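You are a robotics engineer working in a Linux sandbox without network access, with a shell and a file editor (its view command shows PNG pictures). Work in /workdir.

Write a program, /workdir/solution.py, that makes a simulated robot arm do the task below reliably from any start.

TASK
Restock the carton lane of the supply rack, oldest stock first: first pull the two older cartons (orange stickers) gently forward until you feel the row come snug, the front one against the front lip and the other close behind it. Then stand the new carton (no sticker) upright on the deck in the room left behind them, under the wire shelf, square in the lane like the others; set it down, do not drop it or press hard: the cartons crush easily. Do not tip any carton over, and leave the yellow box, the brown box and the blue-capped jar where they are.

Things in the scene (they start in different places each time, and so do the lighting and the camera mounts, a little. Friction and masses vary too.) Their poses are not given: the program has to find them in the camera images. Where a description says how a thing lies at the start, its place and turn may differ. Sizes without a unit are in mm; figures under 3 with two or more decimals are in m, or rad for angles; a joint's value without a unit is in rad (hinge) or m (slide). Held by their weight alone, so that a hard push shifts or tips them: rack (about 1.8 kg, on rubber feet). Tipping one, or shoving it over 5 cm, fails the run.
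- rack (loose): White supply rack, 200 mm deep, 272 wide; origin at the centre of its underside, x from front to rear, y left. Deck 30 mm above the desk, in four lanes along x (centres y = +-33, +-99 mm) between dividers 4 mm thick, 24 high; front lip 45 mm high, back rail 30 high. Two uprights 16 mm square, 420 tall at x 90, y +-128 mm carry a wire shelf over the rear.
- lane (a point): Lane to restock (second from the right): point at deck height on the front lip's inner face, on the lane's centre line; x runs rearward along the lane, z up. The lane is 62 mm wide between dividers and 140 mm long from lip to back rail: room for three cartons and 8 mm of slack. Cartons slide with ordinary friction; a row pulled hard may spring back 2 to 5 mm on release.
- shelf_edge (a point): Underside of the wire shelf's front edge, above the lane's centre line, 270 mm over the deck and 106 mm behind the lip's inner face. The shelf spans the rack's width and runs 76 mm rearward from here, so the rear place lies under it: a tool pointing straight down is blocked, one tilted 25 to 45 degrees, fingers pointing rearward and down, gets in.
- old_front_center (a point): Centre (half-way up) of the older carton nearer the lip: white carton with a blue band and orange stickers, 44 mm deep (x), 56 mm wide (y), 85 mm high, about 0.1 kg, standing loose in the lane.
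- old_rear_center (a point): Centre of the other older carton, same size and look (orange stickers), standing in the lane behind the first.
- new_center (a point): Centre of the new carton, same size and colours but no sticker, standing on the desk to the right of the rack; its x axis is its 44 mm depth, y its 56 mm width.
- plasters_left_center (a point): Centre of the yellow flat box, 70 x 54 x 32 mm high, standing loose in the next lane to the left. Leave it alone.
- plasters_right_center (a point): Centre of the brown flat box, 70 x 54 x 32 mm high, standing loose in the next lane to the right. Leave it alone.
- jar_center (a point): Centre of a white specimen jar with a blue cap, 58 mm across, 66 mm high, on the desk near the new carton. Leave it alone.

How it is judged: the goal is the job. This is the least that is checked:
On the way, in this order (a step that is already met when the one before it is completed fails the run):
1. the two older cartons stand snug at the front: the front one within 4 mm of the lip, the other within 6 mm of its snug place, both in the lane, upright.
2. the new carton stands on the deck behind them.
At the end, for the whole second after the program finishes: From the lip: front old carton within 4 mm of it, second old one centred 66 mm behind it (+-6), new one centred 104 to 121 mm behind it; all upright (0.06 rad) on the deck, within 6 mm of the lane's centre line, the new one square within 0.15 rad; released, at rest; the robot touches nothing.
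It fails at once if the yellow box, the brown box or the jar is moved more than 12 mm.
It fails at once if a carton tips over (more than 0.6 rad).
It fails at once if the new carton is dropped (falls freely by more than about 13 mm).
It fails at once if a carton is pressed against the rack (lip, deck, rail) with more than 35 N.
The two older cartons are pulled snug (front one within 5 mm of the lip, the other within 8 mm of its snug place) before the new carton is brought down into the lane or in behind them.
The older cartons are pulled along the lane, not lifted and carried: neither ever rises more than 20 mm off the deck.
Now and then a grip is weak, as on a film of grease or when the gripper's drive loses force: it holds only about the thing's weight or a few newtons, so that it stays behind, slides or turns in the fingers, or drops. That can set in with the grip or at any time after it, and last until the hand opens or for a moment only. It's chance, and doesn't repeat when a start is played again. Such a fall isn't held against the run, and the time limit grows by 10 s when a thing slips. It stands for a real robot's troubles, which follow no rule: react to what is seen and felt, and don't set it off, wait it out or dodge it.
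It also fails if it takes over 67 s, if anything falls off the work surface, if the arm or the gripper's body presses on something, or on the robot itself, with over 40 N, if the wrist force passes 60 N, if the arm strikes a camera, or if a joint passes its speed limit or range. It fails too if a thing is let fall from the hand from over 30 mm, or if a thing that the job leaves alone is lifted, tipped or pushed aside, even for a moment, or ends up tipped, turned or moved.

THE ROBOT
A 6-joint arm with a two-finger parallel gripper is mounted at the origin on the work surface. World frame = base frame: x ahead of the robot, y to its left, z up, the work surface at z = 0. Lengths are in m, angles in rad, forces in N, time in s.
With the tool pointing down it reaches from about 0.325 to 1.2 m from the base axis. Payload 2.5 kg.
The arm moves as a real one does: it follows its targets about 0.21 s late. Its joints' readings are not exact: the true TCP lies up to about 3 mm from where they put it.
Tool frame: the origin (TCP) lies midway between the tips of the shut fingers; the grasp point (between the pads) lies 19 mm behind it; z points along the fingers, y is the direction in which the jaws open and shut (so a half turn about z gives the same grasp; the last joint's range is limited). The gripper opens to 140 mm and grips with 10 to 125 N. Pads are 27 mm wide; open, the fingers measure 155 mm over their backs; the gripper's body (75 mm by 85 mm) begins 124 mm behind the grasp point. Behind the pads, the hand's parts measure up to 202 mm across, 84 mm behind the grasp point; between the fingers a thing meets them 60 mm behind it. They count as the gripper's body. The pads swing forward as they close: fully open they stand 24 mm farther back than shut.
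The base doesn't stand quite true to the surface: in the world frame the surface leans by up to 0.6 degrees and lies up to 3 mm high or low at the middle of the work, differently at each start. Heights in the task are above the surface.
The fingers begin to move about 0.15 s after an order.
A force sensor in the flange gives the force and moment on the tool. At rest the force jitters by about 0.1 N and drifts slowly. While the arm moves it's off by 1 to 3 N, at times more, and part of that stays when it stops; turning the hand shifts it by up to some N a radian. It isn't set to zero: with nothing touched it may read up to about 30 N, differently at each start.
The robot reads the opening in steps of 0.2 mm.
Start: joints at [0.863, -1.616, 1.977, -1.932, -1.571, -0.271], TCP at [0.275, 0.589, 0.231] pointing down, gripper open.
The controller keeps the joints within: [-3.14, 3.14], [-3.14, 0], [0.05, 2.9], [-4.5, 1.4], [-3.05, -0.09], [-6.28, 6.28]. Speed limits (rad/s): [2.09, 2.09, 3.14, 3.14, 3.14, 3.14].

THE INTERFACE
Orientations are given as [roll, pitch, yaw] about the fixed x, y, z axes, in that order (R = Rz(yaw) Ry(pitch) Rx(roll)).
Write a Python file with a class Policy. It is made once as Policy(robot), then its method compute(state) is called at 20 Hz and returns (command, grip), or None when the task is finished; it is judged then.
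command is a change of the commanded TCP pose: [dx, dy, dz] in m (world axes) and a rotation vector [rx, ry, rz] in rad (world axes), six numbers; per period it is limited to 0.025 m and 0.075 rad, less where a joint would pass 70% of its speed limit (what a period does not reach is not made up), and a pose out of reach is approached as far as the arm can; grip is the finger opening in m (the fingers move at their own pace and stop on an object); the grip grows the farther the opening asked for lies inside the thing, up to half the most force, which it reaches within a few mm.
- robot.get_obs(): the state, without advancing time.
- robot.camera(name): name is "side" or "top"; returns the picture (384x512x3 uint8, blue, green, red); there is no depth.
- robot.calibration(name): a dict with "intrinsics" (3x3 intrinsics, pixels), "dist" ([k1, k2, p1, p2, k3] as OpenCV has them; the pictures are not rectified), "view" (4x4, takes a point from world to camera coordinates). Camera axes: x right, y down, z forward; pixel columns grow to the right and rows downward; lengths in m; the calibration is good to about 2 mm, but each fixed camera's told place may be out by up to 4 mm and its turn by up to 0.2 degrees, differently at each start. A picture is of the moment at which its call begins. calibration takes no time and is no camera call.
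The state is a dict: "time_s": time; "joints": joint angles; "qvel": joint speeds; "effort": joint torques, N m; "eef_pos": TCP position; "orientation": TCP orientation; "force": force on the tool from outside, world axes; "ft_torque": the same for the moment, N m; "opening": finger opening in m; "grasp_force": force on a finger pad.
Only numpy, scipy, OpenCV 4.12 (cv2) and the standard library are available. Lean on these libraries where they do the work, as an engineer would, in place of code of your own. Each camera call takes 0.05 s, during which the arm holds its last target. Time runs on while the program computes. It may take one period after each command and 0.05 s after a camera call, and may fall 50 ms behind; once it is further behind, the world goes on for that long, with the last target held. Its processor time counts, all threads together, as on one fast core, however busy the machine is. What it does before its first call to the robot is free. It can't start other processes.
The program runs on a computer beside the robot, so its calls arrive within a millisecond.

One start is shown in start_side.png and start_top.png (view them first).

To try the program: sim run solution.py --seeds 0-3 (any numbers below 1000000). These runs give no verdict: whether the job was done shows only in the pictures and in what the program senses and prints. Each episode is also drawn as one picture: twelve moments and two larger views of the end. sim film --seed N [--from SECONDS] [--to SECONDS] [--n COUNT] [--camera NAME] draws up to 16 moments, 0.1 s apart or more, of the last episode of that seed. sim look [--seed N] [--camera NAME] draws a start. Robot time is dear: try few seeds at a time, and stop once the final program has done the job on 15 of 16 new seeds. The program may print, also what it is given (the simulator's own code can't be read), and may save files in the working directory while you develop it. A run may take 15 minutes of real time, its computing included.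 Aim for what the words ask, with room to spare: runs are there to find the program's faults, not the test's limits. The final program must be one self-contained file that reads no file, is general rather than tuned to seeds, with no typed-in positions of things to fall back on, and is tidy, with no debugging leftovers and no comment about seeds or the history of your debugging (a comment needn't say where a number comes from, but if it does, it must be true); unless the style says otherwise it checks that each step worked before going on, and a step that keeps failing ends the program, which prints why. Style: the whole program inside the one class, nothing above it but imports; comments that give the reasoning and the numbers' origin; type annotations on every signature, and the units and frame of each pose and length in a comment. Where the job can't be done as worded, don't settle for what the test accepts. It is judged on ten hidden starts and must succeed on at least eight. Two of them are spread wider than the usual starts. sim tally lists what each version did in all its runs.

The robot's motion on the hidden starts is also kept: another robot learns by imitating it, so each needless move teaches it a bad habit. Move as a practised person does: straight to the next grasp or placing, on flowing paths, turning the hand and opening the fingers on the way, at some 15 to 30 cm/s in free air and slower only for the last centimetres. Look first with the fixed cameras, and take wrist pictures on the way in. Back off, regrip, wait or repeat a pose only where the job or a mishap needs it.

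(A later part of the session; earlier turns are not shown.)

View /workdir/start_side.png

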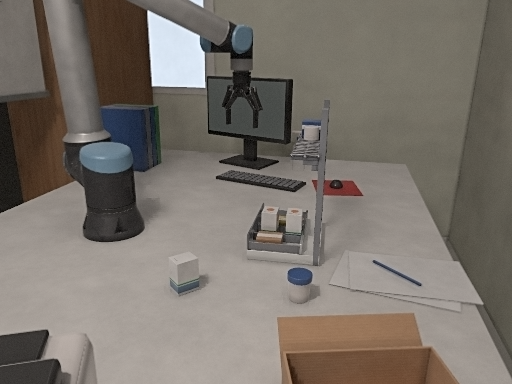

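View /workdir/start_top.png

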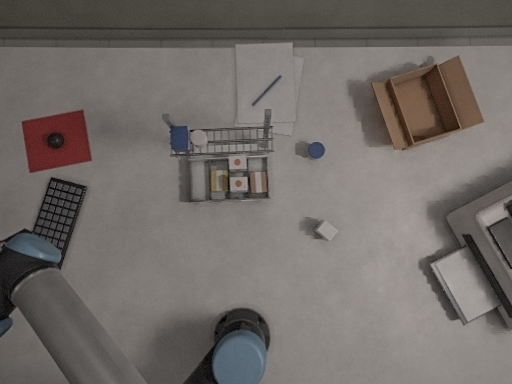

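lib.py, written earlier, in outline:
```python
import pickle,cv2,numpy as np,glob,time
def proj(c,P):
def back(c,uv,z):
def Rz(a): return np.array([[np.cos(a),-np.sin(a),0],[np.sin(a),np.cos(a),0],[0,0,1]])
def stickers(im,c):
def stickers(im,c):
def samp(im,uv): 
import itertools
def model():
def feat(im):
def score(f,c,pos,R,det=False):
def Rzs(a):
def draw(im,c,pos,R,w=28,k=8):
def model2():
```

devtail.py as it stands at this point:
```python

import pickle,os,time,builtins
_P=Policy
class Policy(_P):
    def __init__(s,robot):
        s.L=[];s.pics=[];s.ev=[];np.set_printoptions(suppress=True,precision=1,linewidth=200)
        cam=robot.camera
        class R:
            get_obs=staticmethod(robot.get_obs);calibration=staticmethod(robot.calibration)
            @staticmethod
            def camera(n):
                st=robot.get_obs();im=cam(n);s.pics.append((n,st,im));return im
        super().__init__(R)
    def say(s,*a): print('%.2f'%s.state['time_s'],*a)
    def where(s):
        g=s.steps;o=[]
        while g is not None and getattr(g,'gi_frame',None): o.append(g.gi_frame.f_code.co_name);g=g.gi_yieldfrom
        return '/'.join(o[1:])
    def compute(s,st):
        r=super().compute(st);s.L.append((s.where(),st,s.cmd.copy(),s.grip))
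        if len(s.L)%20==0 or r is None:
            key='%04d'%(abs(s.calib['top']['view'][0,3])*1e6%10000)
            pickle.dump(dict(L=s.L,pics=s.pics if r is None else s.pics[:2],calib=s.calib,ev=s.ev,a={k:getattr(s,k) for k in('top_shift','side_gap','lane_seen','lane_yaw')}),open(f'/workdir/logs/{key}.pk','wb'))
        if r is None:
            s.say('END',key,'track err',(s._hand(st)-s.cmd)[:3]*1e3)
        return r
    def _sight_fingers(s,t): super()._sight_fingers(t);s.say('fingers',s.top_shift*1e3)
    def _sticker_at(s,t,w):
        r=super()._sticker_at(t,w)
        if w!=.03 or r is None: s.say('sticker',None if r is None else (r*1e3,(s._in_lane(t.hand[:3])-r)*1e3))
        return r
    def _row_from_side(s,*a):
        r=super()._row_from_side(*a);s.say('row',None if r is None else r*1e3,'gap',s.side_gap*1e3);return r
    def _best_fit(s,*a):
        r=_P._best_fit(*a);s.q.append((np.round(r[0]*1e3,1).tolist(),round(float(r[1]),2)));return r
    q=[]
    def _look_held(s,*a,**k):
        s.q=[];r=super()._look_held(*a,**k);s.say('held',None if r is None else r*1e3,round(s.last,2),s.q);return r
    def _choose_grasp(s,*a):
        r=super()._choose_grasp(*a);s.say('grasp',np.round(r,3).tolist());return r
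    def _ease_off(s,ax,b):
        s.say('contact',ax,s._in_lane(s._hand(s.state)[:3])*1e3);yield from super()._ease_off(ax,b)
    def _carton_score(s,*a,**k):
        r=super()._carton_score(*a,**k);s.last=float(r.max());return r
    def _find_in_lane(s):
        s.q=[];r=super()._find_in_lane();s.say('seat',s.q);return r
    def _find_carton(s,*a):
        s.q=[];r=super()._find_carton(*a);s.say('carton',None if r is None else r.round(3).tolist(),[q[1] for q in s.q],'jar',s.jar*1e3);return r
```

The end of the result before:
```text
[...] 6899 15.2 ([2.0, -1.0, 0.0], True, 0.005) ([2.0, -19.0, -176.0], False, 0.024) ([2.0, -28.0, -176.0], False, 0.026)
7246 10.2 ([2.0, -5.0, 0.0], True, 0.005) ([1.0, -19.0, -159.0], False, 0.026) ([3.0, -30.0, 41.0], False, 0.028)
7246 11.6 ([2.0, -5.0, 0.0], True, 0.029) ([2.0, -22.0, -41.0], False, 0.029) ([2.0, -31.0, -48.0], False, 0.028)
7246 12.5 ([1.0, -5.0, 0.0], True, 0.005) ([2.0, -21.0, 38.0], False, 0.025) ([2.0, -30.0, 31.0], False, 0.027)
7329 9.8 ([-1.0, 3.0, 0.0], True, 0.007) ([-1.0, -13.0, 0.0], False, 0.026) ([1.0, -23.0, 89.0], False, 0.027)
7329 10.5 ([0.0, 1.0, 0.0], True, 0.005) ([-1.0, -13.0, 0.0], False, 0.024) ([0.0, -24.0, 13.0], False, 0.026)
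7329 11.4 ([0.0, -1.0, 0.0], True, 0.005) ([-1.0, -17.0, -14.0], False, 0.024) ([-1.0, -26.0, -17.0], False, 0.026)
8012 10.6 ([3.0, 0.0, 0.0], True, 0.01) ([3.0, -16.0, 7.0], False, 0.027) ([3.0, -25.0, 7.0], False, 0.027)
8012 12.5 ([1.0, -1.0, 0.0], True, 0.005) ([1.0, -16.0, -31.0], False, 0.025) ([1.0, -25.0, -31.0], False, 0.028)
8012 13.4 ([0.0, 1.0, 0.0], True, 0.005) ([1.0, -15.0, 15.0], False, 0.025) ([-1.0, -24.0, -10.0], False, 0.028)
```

```bash
cd /workdir; cat > inject.py <<'E'

_Q=Policy
class Policy(_Q):
    n=0;done=False
    def compute(s,st):
        r=super().compute(st)
        if r is None: return r
        key=int(abs(s.calib['top']['view'][0,3])*1e6%10000)
        if '_carry' in s.where() and not s.done: s.n+=1
        elif s.n: s.n+=1;s.done=True
        at=[14,20,17,24][key%4]
        if at<=s.n<at+4:
            if s.n==at: s.say('INJECT drop',at)
            return r[0],0.059
        return r
E
sed -i "s/s.q=\[\];r=super()._look_held(\*a,\*\*k)/s.q=[];r=super()._look_held(*a,**k)/" devtail.py
cat >> devtail.py <<'E'
    def _fit_carton(s,t,sd,g,reach):
        r=super()._fit_carton(t,sd,g,reach)
        if reach>.01: s.say('hint',round(r[0],2),r[1].round(3).tolist())
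        return r
E
cat solution.py devtail.py inject.py > dev2.py; sim run dev2.py --seeds 7-10 | grep -v "0.00 row"
```

```text
seed 7: ran (16.86 s, 0.96 s of it while the program computed)
  peaks (forces smoothed over 0.04 s; joint_speed as a share of its limit): {'wrist_N': 6.42, 'joint_speed': 0.4}
  printed:
    0.00 carton [0.385, -0.252, 0.043, 2.49, 0.0, 0.0] [0.7, 0.52, 0.28, 0.29] jar [ 621.4 -301.7   66. ]
    2.34 fingers [-6.  0.  0.]
    4.54 sticker (array([111.6,   0.7,  85. ]), array([ 11.6,  -0.7, -16.1]))
    6.29 contact 0 [77.3 -0.  69.2]
    6.54 grasp [0.4, -0.26, 0.069, -0.652, 0.559]
    7.29 row [21.9 65.5] gap [-3.2  0.2  3.8]
    10.29 held [ 3.6 -4.7  0. ] 0.46 []
    10.89 INJECT drop 20
    The new carton slipped or would not go in: taking it afresh.
    12.44 seat []
    12.44 hint 0.2 [0.498, -0.189, 0.042, -0.552, 0.0, 0.0]
    14.74 carton [0.569, -0.106, 0.028, 2.193, 0.0, 1.571] [0.45, 0.44, 0.36, 0.35, 0.73, 0.35, 0.2, 0.55, 0.85, 0.42, 0.21, 0.48] jar [ 621.4 -301.7   66. ]
    The new carton lies on its side: standing it up.
    Stopped: the fallen carton lies where the hand cannot turn it
    14.74 END 2765 track err [-0.2 -4.7  0. ]
seed 8: stopped at 67.00 s: out of time (67.0 s, 2.31 s of it while the program computed)
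  peaks (forces smoothed over 0.04 s; joint_speed as a share of its limit): {'wrist_N': 27.82, 'joint_speed': 0.55}
  printed:
    0.00 carton [0.384, -0.373, 0.042, 2.35, 0.0, 0.0] [0.63, 0.51, 0.29, 0.25] jar [ 613.7 -359.2   66. ]
    1.84 fingers [-5.   1.5  0. ]
    4.04 sticker (array([97. , -2.4, 85. ]), array([ 10.6,   2.4, -16. ]))
    5.44 contact 0 [77.2 -0.  69.6]
    5.69 grasp [0.397, -0.38, 0.068, -0.792, 0.611]
    6.44 row [23.3 66.6] gap [-2.  -0.3 -3.1]
    10.34 held [ 2.2 -2.   0. ] 0.38 []
    11.14 INJECT drop 24
    The new carton slipped or would not go in: taking it afresh.
    12.69 seat []
    12.69 hint 0.21 [0.471, -0.169, 0.042, -0.457, 0.0, 0.0]
    15.84 carton [0.581, -0.193, 0.028, 1.435, 0.0, 1.571] [0.25, 0.2, 0.42, 0.38, 0.27, 0.66, 0.55, 0.1, 0.79, 0.37, 0.48, 0.27] jar [ 613.7 -359.2   66. ]
    The new carton lies on its side: standing it up.
    23.68 contact 2 [  20.2 -399.    33.9]
    25.73 hint 0.45 [0.596, -0.188, 0.042, 1.386, 0.0, 0.0]
    28.77 carton [0.591, -0.194, 0.042, 1.424, 0.0, 0.0] [0.65, 0.55, 0.24, 0.21, 0.11, 0.3, 0.19, 0.23, 0.26, 0.18, 0.31, 0.17] jar [ 613.7 -359.2   66. ]
    28.77 grasp [0.598, -0.181, 0.068, 1.424, 0.611]
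    33.92 held [ 1.6 -0.7  0. ] 0.4 []
    35.42 held [ 4.4 -1.4  0. ] 0.35 []
    36.38 held [3.3 0.  0. ] 0.36 [([-11.0, 1.4, -340.9], 0.36)]
    38.52 contact 2 [114.   -0.7 101. ]
    Something is in the way: lifting and trying again.
    39.02 held [1.3 0.  0. ] 0.41 []
    39.48 contact 0 [127.5   1.3 111.1]
    40.42 contact 2 [131.7   1.7  93.1]
    Something is in the way: lifting and trying again.
    40.92 held [1.3 0.7 0. ] 0.35 []
    41.58 contact 0 [124.9  -2.4 107.6]
    42.08 contact 2 [127.9  -2.5 100.2]
    Something is in the way: lifting and trying again.
    42.48 held [ 2.  -0.7  0. ] 0.41 []
    The new carton slipped or would not go in: taking it afresh.
    42.73 held [2. 0. 0.] 0.42 []
    45.48 contact 2 [ 115.3 -181.3   38.5]
    46.67 seat []
    46.67 hint 0.5 [0.641, 0.036, 0.042, 0.16, 0.0, 0.0]
    46.67 grasp [0.657, 0.038, 0.068, 0.16, 0.611]
    48.77 held [-1.3 -0.7  0. ] 0.41 []
    49.17 held [-1.3 -0.7  0. ] 0.39 []
    50.12 held [-3.3 -1.3  0. ] 0.35 []
    50.52 contact 0 [130.2  -0.6 112.4]
    51.08 contact 2 [133.4   0.  101.2]
    Something is in the way: lifting and trying again.
    51.48 held [-3.3  0.7  0. ] 0.38 []
    52.02 contact 0 [130.2   2.2 108.5]
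    52.52 contact 2 [133.5   2.5 100.8]
    Something is in the way: lifting and trying again.
    52.92 held [-4.  0.  0.] 0.38 []
    53.17 contact 0 [131.2  -0.1 116.1]
    53.77 contact 2 [134.7  -2.5 100.3]
    Something is in the way: lifting and trying again.
    54.17 held [-4.  -0.7  0. ] 0.36 []
    The new carton slipped or would not go in: taking it afresh.
    54.42 held [-4.7 -0.7  0. ] 0.42 []
    57.17 contact 2 [ 108.1 -179.6   38.9]
    58.38 seat []
    58.38 hint 0.45 [0.626, 0.018, 0.042, 0.071, 0.0, 0.0]
    60.58 carton [0.625, 0.034, 0.042, 3.216, 0.0, 0.0] [0.45, 0.57, 0.23, 0.19, 0.08, 0.29, 0.13, 0.22, 0.26, 0.11, 0.28, 0.16] jar [ 613.7 -359.2   66. ]
    60.58 grasp [0.642, 0.036, 0.068, 0.074, 0.611]
    64.51 held [ 2.6 -1.3  0. ] 0.43 []
    64.91 held [ 1.3 -1.3  0. ] 0.41 []
    65.86 held [-1.4 -2.   0. ] 0.36 []
seed 9: ran (21.0 s, 0.25 s of it while the program computed)
  peaks (forces smoothed over 0.04 s; joint_speed as a share of its limit): {'wrist_N': 9.89, 'joint_speed': 0.57}
  printed:
    0.00 carton [0.601, -0.247, 0.042, 0.138, 0.0, 0.0] [0.7, 0.55, 0.23, 0.23] jar [ 416.4 -242.8   66. ]
    2.55 fingers [1.  4.5 0. ]
    4.75 sticker (array([93.5, -0.8, 85. ]), array([ 12. ,   0.6, -15.9]))
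    6.20 contact 0 [77.3 -0.1 69.7]
    6.45 grasp [0.612, -0.249, 0.068, 0.138, 0.611]
    7.20 row [22.7 66.3] gap [-9.  -1.1 -0.4]
    9.70 held [ 2.7 -2.7  0. ] 0.41 []
    10.00 INJECT drop 14
    10.10 held [ 1.3 -3.4  0. ] 0.39 []
    The new carton slipped or would not go in: taking it afresh.
    11.55 seat []
    11.55 hint 0.69 [0.578, -0.218, 0.042, 0.183, 0.0, 0.0]
    11.55 grasp [0.589, -0.22, 0.068, 0.183, 0.611]
    13.95 held [ 3.3 -2.   0. ] 0.39 []
    14.25 held [ 2.7 -2.7  0. ] 0.4 []
    15.30 held [ 2. -2.  0.] 0.44 []
    16.40 contact 0 [118.2   0.1 108.5]
    18.40 contact 2 [121.6   0.1  69.7]
    19.60 seat [([112.4, -1.6, 13.4], 0.78)]
    19.60 END 5860 track err [ 5.4 -0.1 -6.9]
seed 10: ran (25.39 s, 0.99 s of it while the program computed)
  peaks (forces smoothed over 0.04 s; joint_speed as a share of its limit): {'wrist_N': 12.57, 'joint_speed': 0.48}
  printed:
    0.00 carton [0.551, -0.349, 0.042, -0.062, 0.0, 0.0] [0.54, 0.42, 0.25, 0.21] jar [ 412.5 -278.    66. ]
    2.56 fingers [-3.5  1.5  0. ]
    4.76 sticker (array([103.3,  -0.1,  85. ]), array([ 11.2,   0. , -16. ]))
    6.36 contact 0 [76.8 -0.1 69.6]
    6.61 grasp [0.567, -0.352, 0.068, -0.062, 0.611]
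    7.36 row [22.1 66.6] gap [-0.6  0.1  7.5]
    10.21 held [ 5.  -3.3  0. ] 0.29 [([6.7, -4.3, 107.2], 0.29)]
    10.66 INJECT drop 17
    The new carton slipped or would not go in: taking it afresh.
    12.21 seat []
    12.21 hint 0.32 [0.535, -0.224, 0.042, 0.182, 0.0, 0.0]
    14.36 carton [0.551, -0.272, 0.042, -0.08, 0.0, 0.0] [0.6, 0.42, 0.24, 0.18, 0.14, 0.18, 0.25, 0.29, 0.1, 0.22, 0.29, 0.36] jar [ 412.5 -278.    66. ]
    14.36 grasp [0.567, -0.274, 0.068, -0.08, 0.611]
    18.44 held [ 0.7 -2.   0. ] 0.29 [([2.7, -3.3, 74.2], 0.29)]
    18.89 held [ 1.9 -2.   0. ] 0.29 [([3.8, -3.2, 80.2], 0.29)]
    19.84 held [-0.7 -3.3  0. ] 0.39 []
    20.84 contact 0 [120.9   0.  109.1]
    22.79 contact 2 [124.5   0.   70.6]
    23.99 seat [([112.4, -1.4, 29.7], 0.62)]
    23.99 END 2198 track err [ 5.5 -1.  -6.8]
seed 7 drawn, picture: /workdir/pics/film_37_7.png
seed 8 drawn, picture: /workdir/pics/film_37_8.png
seed 9 drawn, picture: /workdir/pics/film_37_9.png
seed 10 drawn, picture: /workdir/pics/film_37_10.png
4 run
```

View /workdir/pics/film_37_8.png

```bash
cd /workdir; python3 - <<'E'
import pickle,numpy as np
from lib import Rz
np.set_printoptions(suppress=True,linewidth=200,precision=2)
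d=pickle.load(open('logs/6899.pk','rb'));R=Rz(d['a']['lane_yaw'])
for w,st,c,g in d['L'][::3]:
    if 30<st['time_s']<39: print(w[-20:],'%.2f'%st['time_s'],c,st['orientation'],st['force']@R,st['joints'],'%.1f %.1f'%(st['opening']*1e3,st['grasp_force']))
E
sim film --seed 8 --from 32 --to 39 --n 12
```

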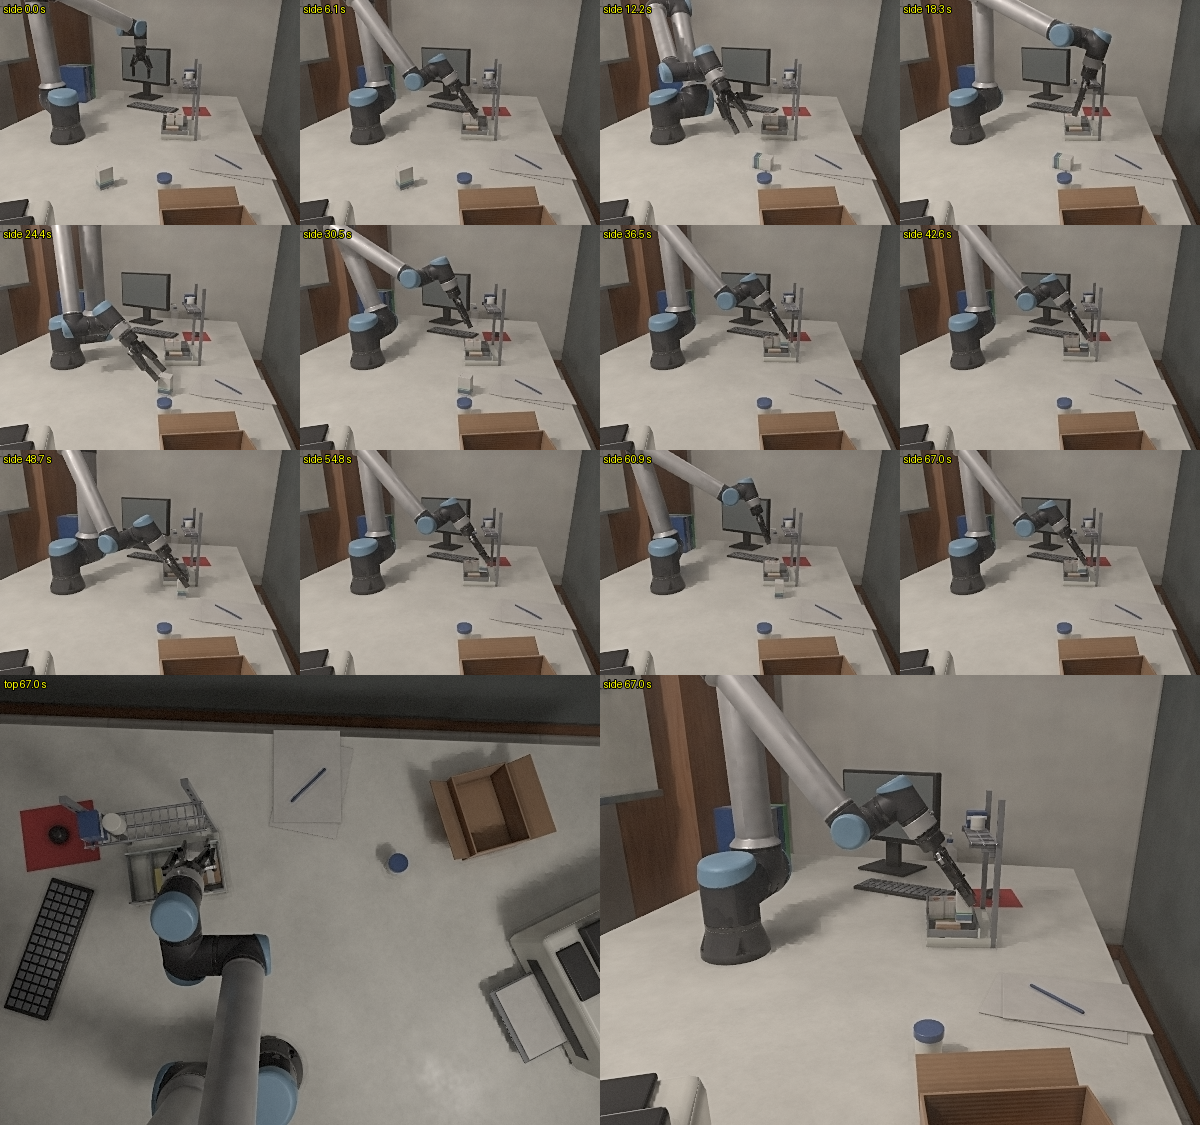

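```text
_follow 30.02 [0.53 0.27 0.21 0.3  0.41] [-3.14 -0.39  0.19] [-3.38  6.16  3.18] [ 0.29 -1.8   2.34 -2.5  -1.61  0.1 ] 84.1 0.0
_follow 30.18 [0.53 0.24 0.21 0.38 0.43] [-3.14 -0.4   0.25] [-2.4   6.6   2.67] [ 0.21 -1.84  2.37 -2.51 -1.55 -0.03] 84.1 0.0
_follow 30.32 [0.54 0.2  0.2  0.46 0.44] [-3.14 -0.41  0.32] [-3.83  5.4   2.99] [ 0.11 -1.87  2.41 -2.51 -1.48 -0.2 ] 84.1 0.0
_follow 30.48 [0.54 0.16 0.2  0.54 0.46] [-3.14 -0.43  0.4 ] [-3.48  5.41  1.32] [-0.01 -1.91  2.44 -2.5  -1.4  -0.38] 84.1 0.0
_follow 30.62 [0.54 0.13 0.19 0.62 0.47] [-3.14 -0.44  0.49] [-2.12  3.79  1.3 ] [-0.13 -1.93  2.46 -2.47 -1.32 -0.57] 84.1 0.0
_follow 30.77 [0.55 0.09 0.19 0.7  0.48] [-3.14 -0.46  0.57] [-1.56  3.32 -0.15] [-0.26 -1.94  2.47 -2.42 -1.24 -0.77] 84.1 0.0
_follow 30.93 [0.55 0.05 0.18 0.78 0.5 ] [-3.14 -0.47  0.65] [-1.48  2.71  1.34] [-0.37 -1.94  2.47 -2.36 -1.17 -0.97] 84.1 0.0
_follow 31.07 [0.56 0.02 0.18 0.86 0.51] [-3.14 -0.48  0.73] [-1.82  3.25  1.37] [-0.48 -1.93  2.46 -2.28 -1.12 -1.16] 84.1 0.0
_follow 31.23 [ 0.56 -0.02  0.18  0.94  0.53] [-3.14 -0.5   0.81] [-1.94  2.3   1.79] [-0.57 -1.9   2.43 -2.21 -1.08 -1.35] 84.1 0.0
_follow 31.38 [ 0.57 -0.06  0.17  1.03  0.54] [-3.14 -0.51  0.89] [-0.27  1.95  0.68] [-0.65 -1.85  2.4  -2.13 -1.06 -1.53] 84.1 0.0
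_follow 31.52 [ 0.57 -0.09  0.17  1.11  0.56] [-3.14 -0.53  0.97] [-0.54  1.73  0.73] [-0.71 -1.8   2.35 -2.06 -1.05 -1.7 ] 84.1 0.0
_follow 31.68 [ 0.58 -0.13  0.16  1.19  0.57] [-3.14 -0.54  1.05] [-0.08  1.82  1.04] [-0.76 -1.74  2.3  -1.99 -1.05 -1.85] 84.1 0.0
_follow 31.82 [ 0.58 -0.17  0.16  1.27  0.58] [-3.14 -0.56  1.13] [0.01 1.52 1.11] [-0.81 -1.67  2.24 -1.92 -1.06 -2.  ] 84.1 0.0
_follow 31.98 [ 0.58 -0.2   0.15  1.34  0.6 ] [-3.14 -0.57  1.21] [0.25 1.38 0.37] [-0.84 -1.6   2.17 -1.85 -1.07 -2.13] 84.1 0.0
_follow 32.12 [ 0.59 -0.22  0.15  1.39  0.61] [-3.14 -0.59  1.29] [ 0.48 -1.48 -0.16] [-0.87 -1.53  2.11 -1.79 -1.09 -2.25] 84.1 0.0
_follow 32.27 [ 0.59 -0.22  0.13  1.42  0.61] [-3.14 -0.6   1.35] [ 1.49 -2.39  1.12] [-0.89 -1.47  2.05 -1.74 -1.11 -2.33] 84.1 0.0
_follow 32.42 [ 0.59 -0.21  0.11  1.42  0.61] [ 3.14 -0.61  1.4 ] [ 0.42 -2.51  0.76] [-0.89 -1.43  2.02 -1.73 -1.13 -2.38] 84.1 0.0
_follow 32.58 [ 0.59 -0.2   0.1   1.42  0.61] [ 3.14 -0.61  1.42] [ 1.92 -0.94  0.14] [-0.88 -1.41  2.03 -1.75 -1.13 -2.4 ] 84.1 0.0
_follow 32.73 [ 0.6  -0.19  0.09  1.42  0.61] [-3.14 -0.61  1.42] [ 1.46 -2.4   1.56] [-0.87 -1.4   2.04 -1.78 -1.13 -2.39] 84.1 0.0
_follow 32.88 [ 0.6  -0.18  0.07  1.42  0.61] [-3.14 -0.61  1.42] [ 1.44 -2.04  0.69] [-0.86 -1.38  2.06 -1.82 -1.12 -2.39] 84.1 0.0
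_close 33.02 [ 0.6  -0.18  0.07  1.42  0.61] [-3.14 -0.61  1.42] [ 1.65 -1.    1.02] [-0.85 -1.37  2.08 -1.85 -1.12 -2.37] 84.1 0.0
_close 33.17 [ 0.6  -0.18  0.07  1.42  0.61] [-3.14 -0.61  1.42] [ 1.47 -0.85  0.28] [-0.84 -1.37  2.09 -1.88 -1.12 -2.37] 84.1 0.0
_close 33.33 [ 0.6  -0.18  0.07  1.42  0.61] [-3.14 -0.61  1.42] [ 0.73 -0.73  0.47] [-0.84 -1.36  2.1  -1.88 -1.11 -2.36] 62.6 0.0
_close 33.48 [ 0.6  -0.18  0.07  1.42  0.61] [ 3.14 -0.61  1.42] [-0.69 -1.25  5.9 ] [-0.84 -1.36  2.1  -1.89 -1.11 -2.36] 56.1 8.2
_carry 33.62 [ 0.6  -0.18  0.08  1.42  0.61] [ 3.14 -0.61  1.42] [-0.13 -1.86  5.24] [-0.84 -1.36  2.1  -1.89 -1.11 -2.36] 55.4 26.6
_carry 33.77 [ 0.6  -0.18  0.1   1.42  0.61] [-3.14 -0.61  1.42] [ 1.14 -1.53 -1.74] [-0.84 -1.37  2.1  -1.88 -1.11 -2.36] 55.4 26.6
_carry 33.92 [ 0.6  -0.18  0.13  1.41  0.61] [-3.14 -0.61  1.42] [ 1.57 -1.41 -1.89] [-0.84 -1.39  2.08 -1.85 -1.11 -2.36] 55.4 26.6
_carry 34.12 [ 0.6  -0.17  0.15  1.36  0.61] [ 3.14 -0.61  1.42] [ 1.93 -2.35 -1.09] [-0.84 -1.42  2.06 -1.79 -1.11 -2.36] 55.4 26.6
_carry 34.27 [ 0.61 -0.15  0.15  1.25  0.61] [ 3.14 -0.61  1.39] [ 1.59 -1.36 -1.2 ] [-0.84 -1.46  2.06 -1.77 -1.1  -2.33] 55.4 26.6
_carry 34.42 [ 0.61 -0.12  0.15  1.12  0.61] [ 3.14 -0.61  1.32] [ 1.78 -1.83  0.41] [-0.83 -1.49  2.09 -1.8  -1.07 -2.24] 55.4 26.6
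_carry 34.58 [ 0.62 -0.09  0.15  0.98  0.61] [ 3.14 -0.61  1.2 ] [-0.67 -1.35  0.12] [-0.82 -1.54  2.15 -1.89 -1.03 -2.1 ] 55.4 26.6
_carry 34.73 [ 0.63 -0.06  0.15  0.84  0.61] [ 3.14 -0.61  1.07] [-1.08  0.2   0.44] [-0.79 -1.59  2.22 -2.01 -0.99 -1.92] 55.4 26.6
_carry 34.88 [ 0.63 -0.04  0.15  0.7   0.61] [ 3.14 -0.6   0.93] [-2.33  0.99 -0.37] [-0.76 -1.63  2.29 -2.15 -0.97 -1.71] 55.4 26.6
_carry 35.02 [ 0.64 -0.01  0.15  0.56  0.61] [ 3.14 -0.6   0.79] [-1.25  1.14 -1.35] [-0.71 -1.67  2.36 -2.31 -0.97 -1.49] 55.4 26.6
_carry 35.17 [0.65 0.02 0.15 0.42 0.61] [ 3.14 -0.6   0.66] [-3.79  2.34 -1.25] [-0.64 -1.69  2.41 -2.48 -0.99 -1.25] 55.4 26.6
_carry 35.33 [0.65 0.05 0.15 0.28 0.61] [ 3.14 -0.6   0.52] [-3.94  3.63  0.1 ] [-0.56 -1.69  2.45 -2.64 -1.05 -1.  ] 55.4 26.6
_carry 35.52 [0.66 0.08 0.15 0.18 0.61] [ 3.14 -0.6   0.34] [-1.93  5.72 -0.36] [-0.44 -1.68  2.48 -2.83 -1.17 -0.68] 55.4 26.6
_carry 35.67 [0.66 0.11 0.15 0.14 0.61] [ 3.14 -0.6   0.25] [-3.23  4.76 -1.13] [-0.35 -1.67  2.49 -2.91 -1.25 -0.51] 55.4 26.6
_carry 35.83 [0.65 0.14 0.15 0.13 0.61] [ 3.14 -0.61  0.18] [-0.53  4.75 -0.69] [-0.26 -1.65  2.49 -2.97 -1.33 -0.37] 55.4 26.6
_carry 35.98 [0.65 0.17 0.15 0.13 0.61] [ 3.14 -0.61  0.14] [-0.96  5.66 -1.48] [-0.18 -1.63  2.48 -3.   -1.39 -0.26] 55.4 26.6
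_carry 36.12 [0.65 0.2  0.15 0.13 0.61] [ 3.14 -0.61  0.13] [-1.98  6.1  -1.9 ] [-0.1  -1.62  2.47 -3.02 -1.44 -0.19] 55.4 26.3
_carry 36.27 [0.65 0.22 0.15 0.13 0.61] [ 3.14 -0.61  0.13] [-0.69 -2.8   5.08] [-0.04 -1.61  2.47 -3.03 -1.48 -0.14] 55.2 23.8
_insert/_feel 36.48 [0.64 0.22 0.15 0.13 0.61] [ 3.14 -0.61  0.13] [-1.44 -0.97  3.34] [ 0.02 -1.59  2.46 -3.04 -1.51 -0.09] 55.2 23.8
_insert/_feel 36.62 [0.64 0.22 0.14 0.13 0.61] [ 3.14 -0.61  0.13] [-0.18 -3.17  5.39] [ 0.04 -1.59  2.46 -3.05 -1.52 -0.07] 55.2 23.8
_insert/_feel 36.77 [0.64 0.22 0.14 0.13 0.61] [ 3.14 -0.61  0.13] [-0.58 -3.43  4.31] [ 0.04 -1.58  2.46 -3.06 -1.52 -0.07] 55.2 23.8
_insert/_feel 36.92 [0.63 0.22 0.14 0.13 0.61] [ 3.14 -0.61  0.13] [-0.61 -2.93  5.25] [ 0.04 -1.58  2.47 -3.07 -1.52 -0.07] 55.2 23.8
_insert/_feel 37.08 [0.63 0.22 0.14 0.13 0.61] [ 3.14 -0.61  0.13] [ 0.01 -2.49  3.52] [ 0.04 -1.58  2.48 -3.07 -1.52 -0.07] 55.2 23.7
_insert/_feel 37.23 [0.63 0.22 0.14 0.13 0.61] [ 3.14 -0.61  0.13] [ 0.83 -2.58  2.87] [ 0.04 -1.59  2.48 -3.07 -1.52 -0.07] 55.2 23.7
_insert/_feel 37.38 [0.63 0.22 0.14 0.13 0.61] [ 3.14 -0.61  0.13] [ 1.41 -1.26  1.32] [ 0.04 -1.59  2.48 -3.08 -1.52 -0.07] 55.2 23.7
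_insert/_feel 37.52 [0.63 0.22 0.14 0.13 0.61] [ 3.14 -0.61  0.13] [ 1.54 -1.46  1.39] [ 0.04 -1.59  2.49 -3.08 -1.52 -0.07] 55.2 23.7
_insert/_feel 37.67 [0.63 0.22 0.14 0.13 0.61] [ 3.14 -0.61  0.13] [ 1.17 -0.64  1.42] [ 0.04 -1.59  2.49 -3.08 -1.52 -0.07] 55.2 23.7
_insert/_feel 37.83 [0.62 0.21 0.13 0.13 0.61] [ 3.14 -0.61  0.13] [ 1.07 -0.84  1.06] [ 0.04 -1.59  2.49 -3.08 -1.52 -0.07] 55.2 23.7
_insert/_feel 37.98 [0.62 0.21 0.13 0.13 0.61] [ 3.14 -0.61  0.13] [ 1.3  -1.01  0.89] [ 0.04 -1.59  2.5  -3.08 -1.52 -0.07] 55.2 23.7
_insert/_feel 38.12 [0.63 0.22 0.13 0.13 0.61] [ 3.14 -0.61  0.13] [ 1.44 -1.12  1.84] [ 0.04 -1.6   2.5  -3.08 -1.52 -0.07] 55.2 23.7
_insert/_feel 38.27 [0.63 0.22 0.13 0.13 0.61] [ 3.14 -0.61  0.13] [-2.84 -3.4   3.96] [ 0.04 -1.59  2.5  -3.09 -1.52 -0.07] 55.2 24.1
_insert/_feel 38.42 [0.63 0.22 0.13 0.13 0.61] [ 3.14 -0.61  0.13] [-2.56 -2.81  3.94] [ 0.04 -1.58  2.49 -3.09 -1.52 -0.07] 55.2 24.1
_insert/_follow 38.58 [0.63 0.22 0.13 0.13 0.61] [ 3.14 -0.61  0.13] [-3.86  0.03 17.52] [ 0.04 -1.58  2.5  -3.1  -1.52 -0.07] 55.2 25.4
_insert/_follow 38.73 [0.63 0.22 0.14 0.13 0.61] [ 3.14 -0.61  0.13] [-1.71  0.71  1.23] [ 0.04 -1.58  2.49 -3.1  -1.52 -0.07] 55.2 24.3
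_insert/_follow 38.88 [0.64 0.22 0.15 0.13 0.61] [ 3.14 -0.61  0.13] [-2.81  4.47 -1.97] [ 0.04 -1.59  2.49 -3.08 -1.52 -0.07] 55.2 24.1
picture: /workdir/pics/part_0_8.png
```

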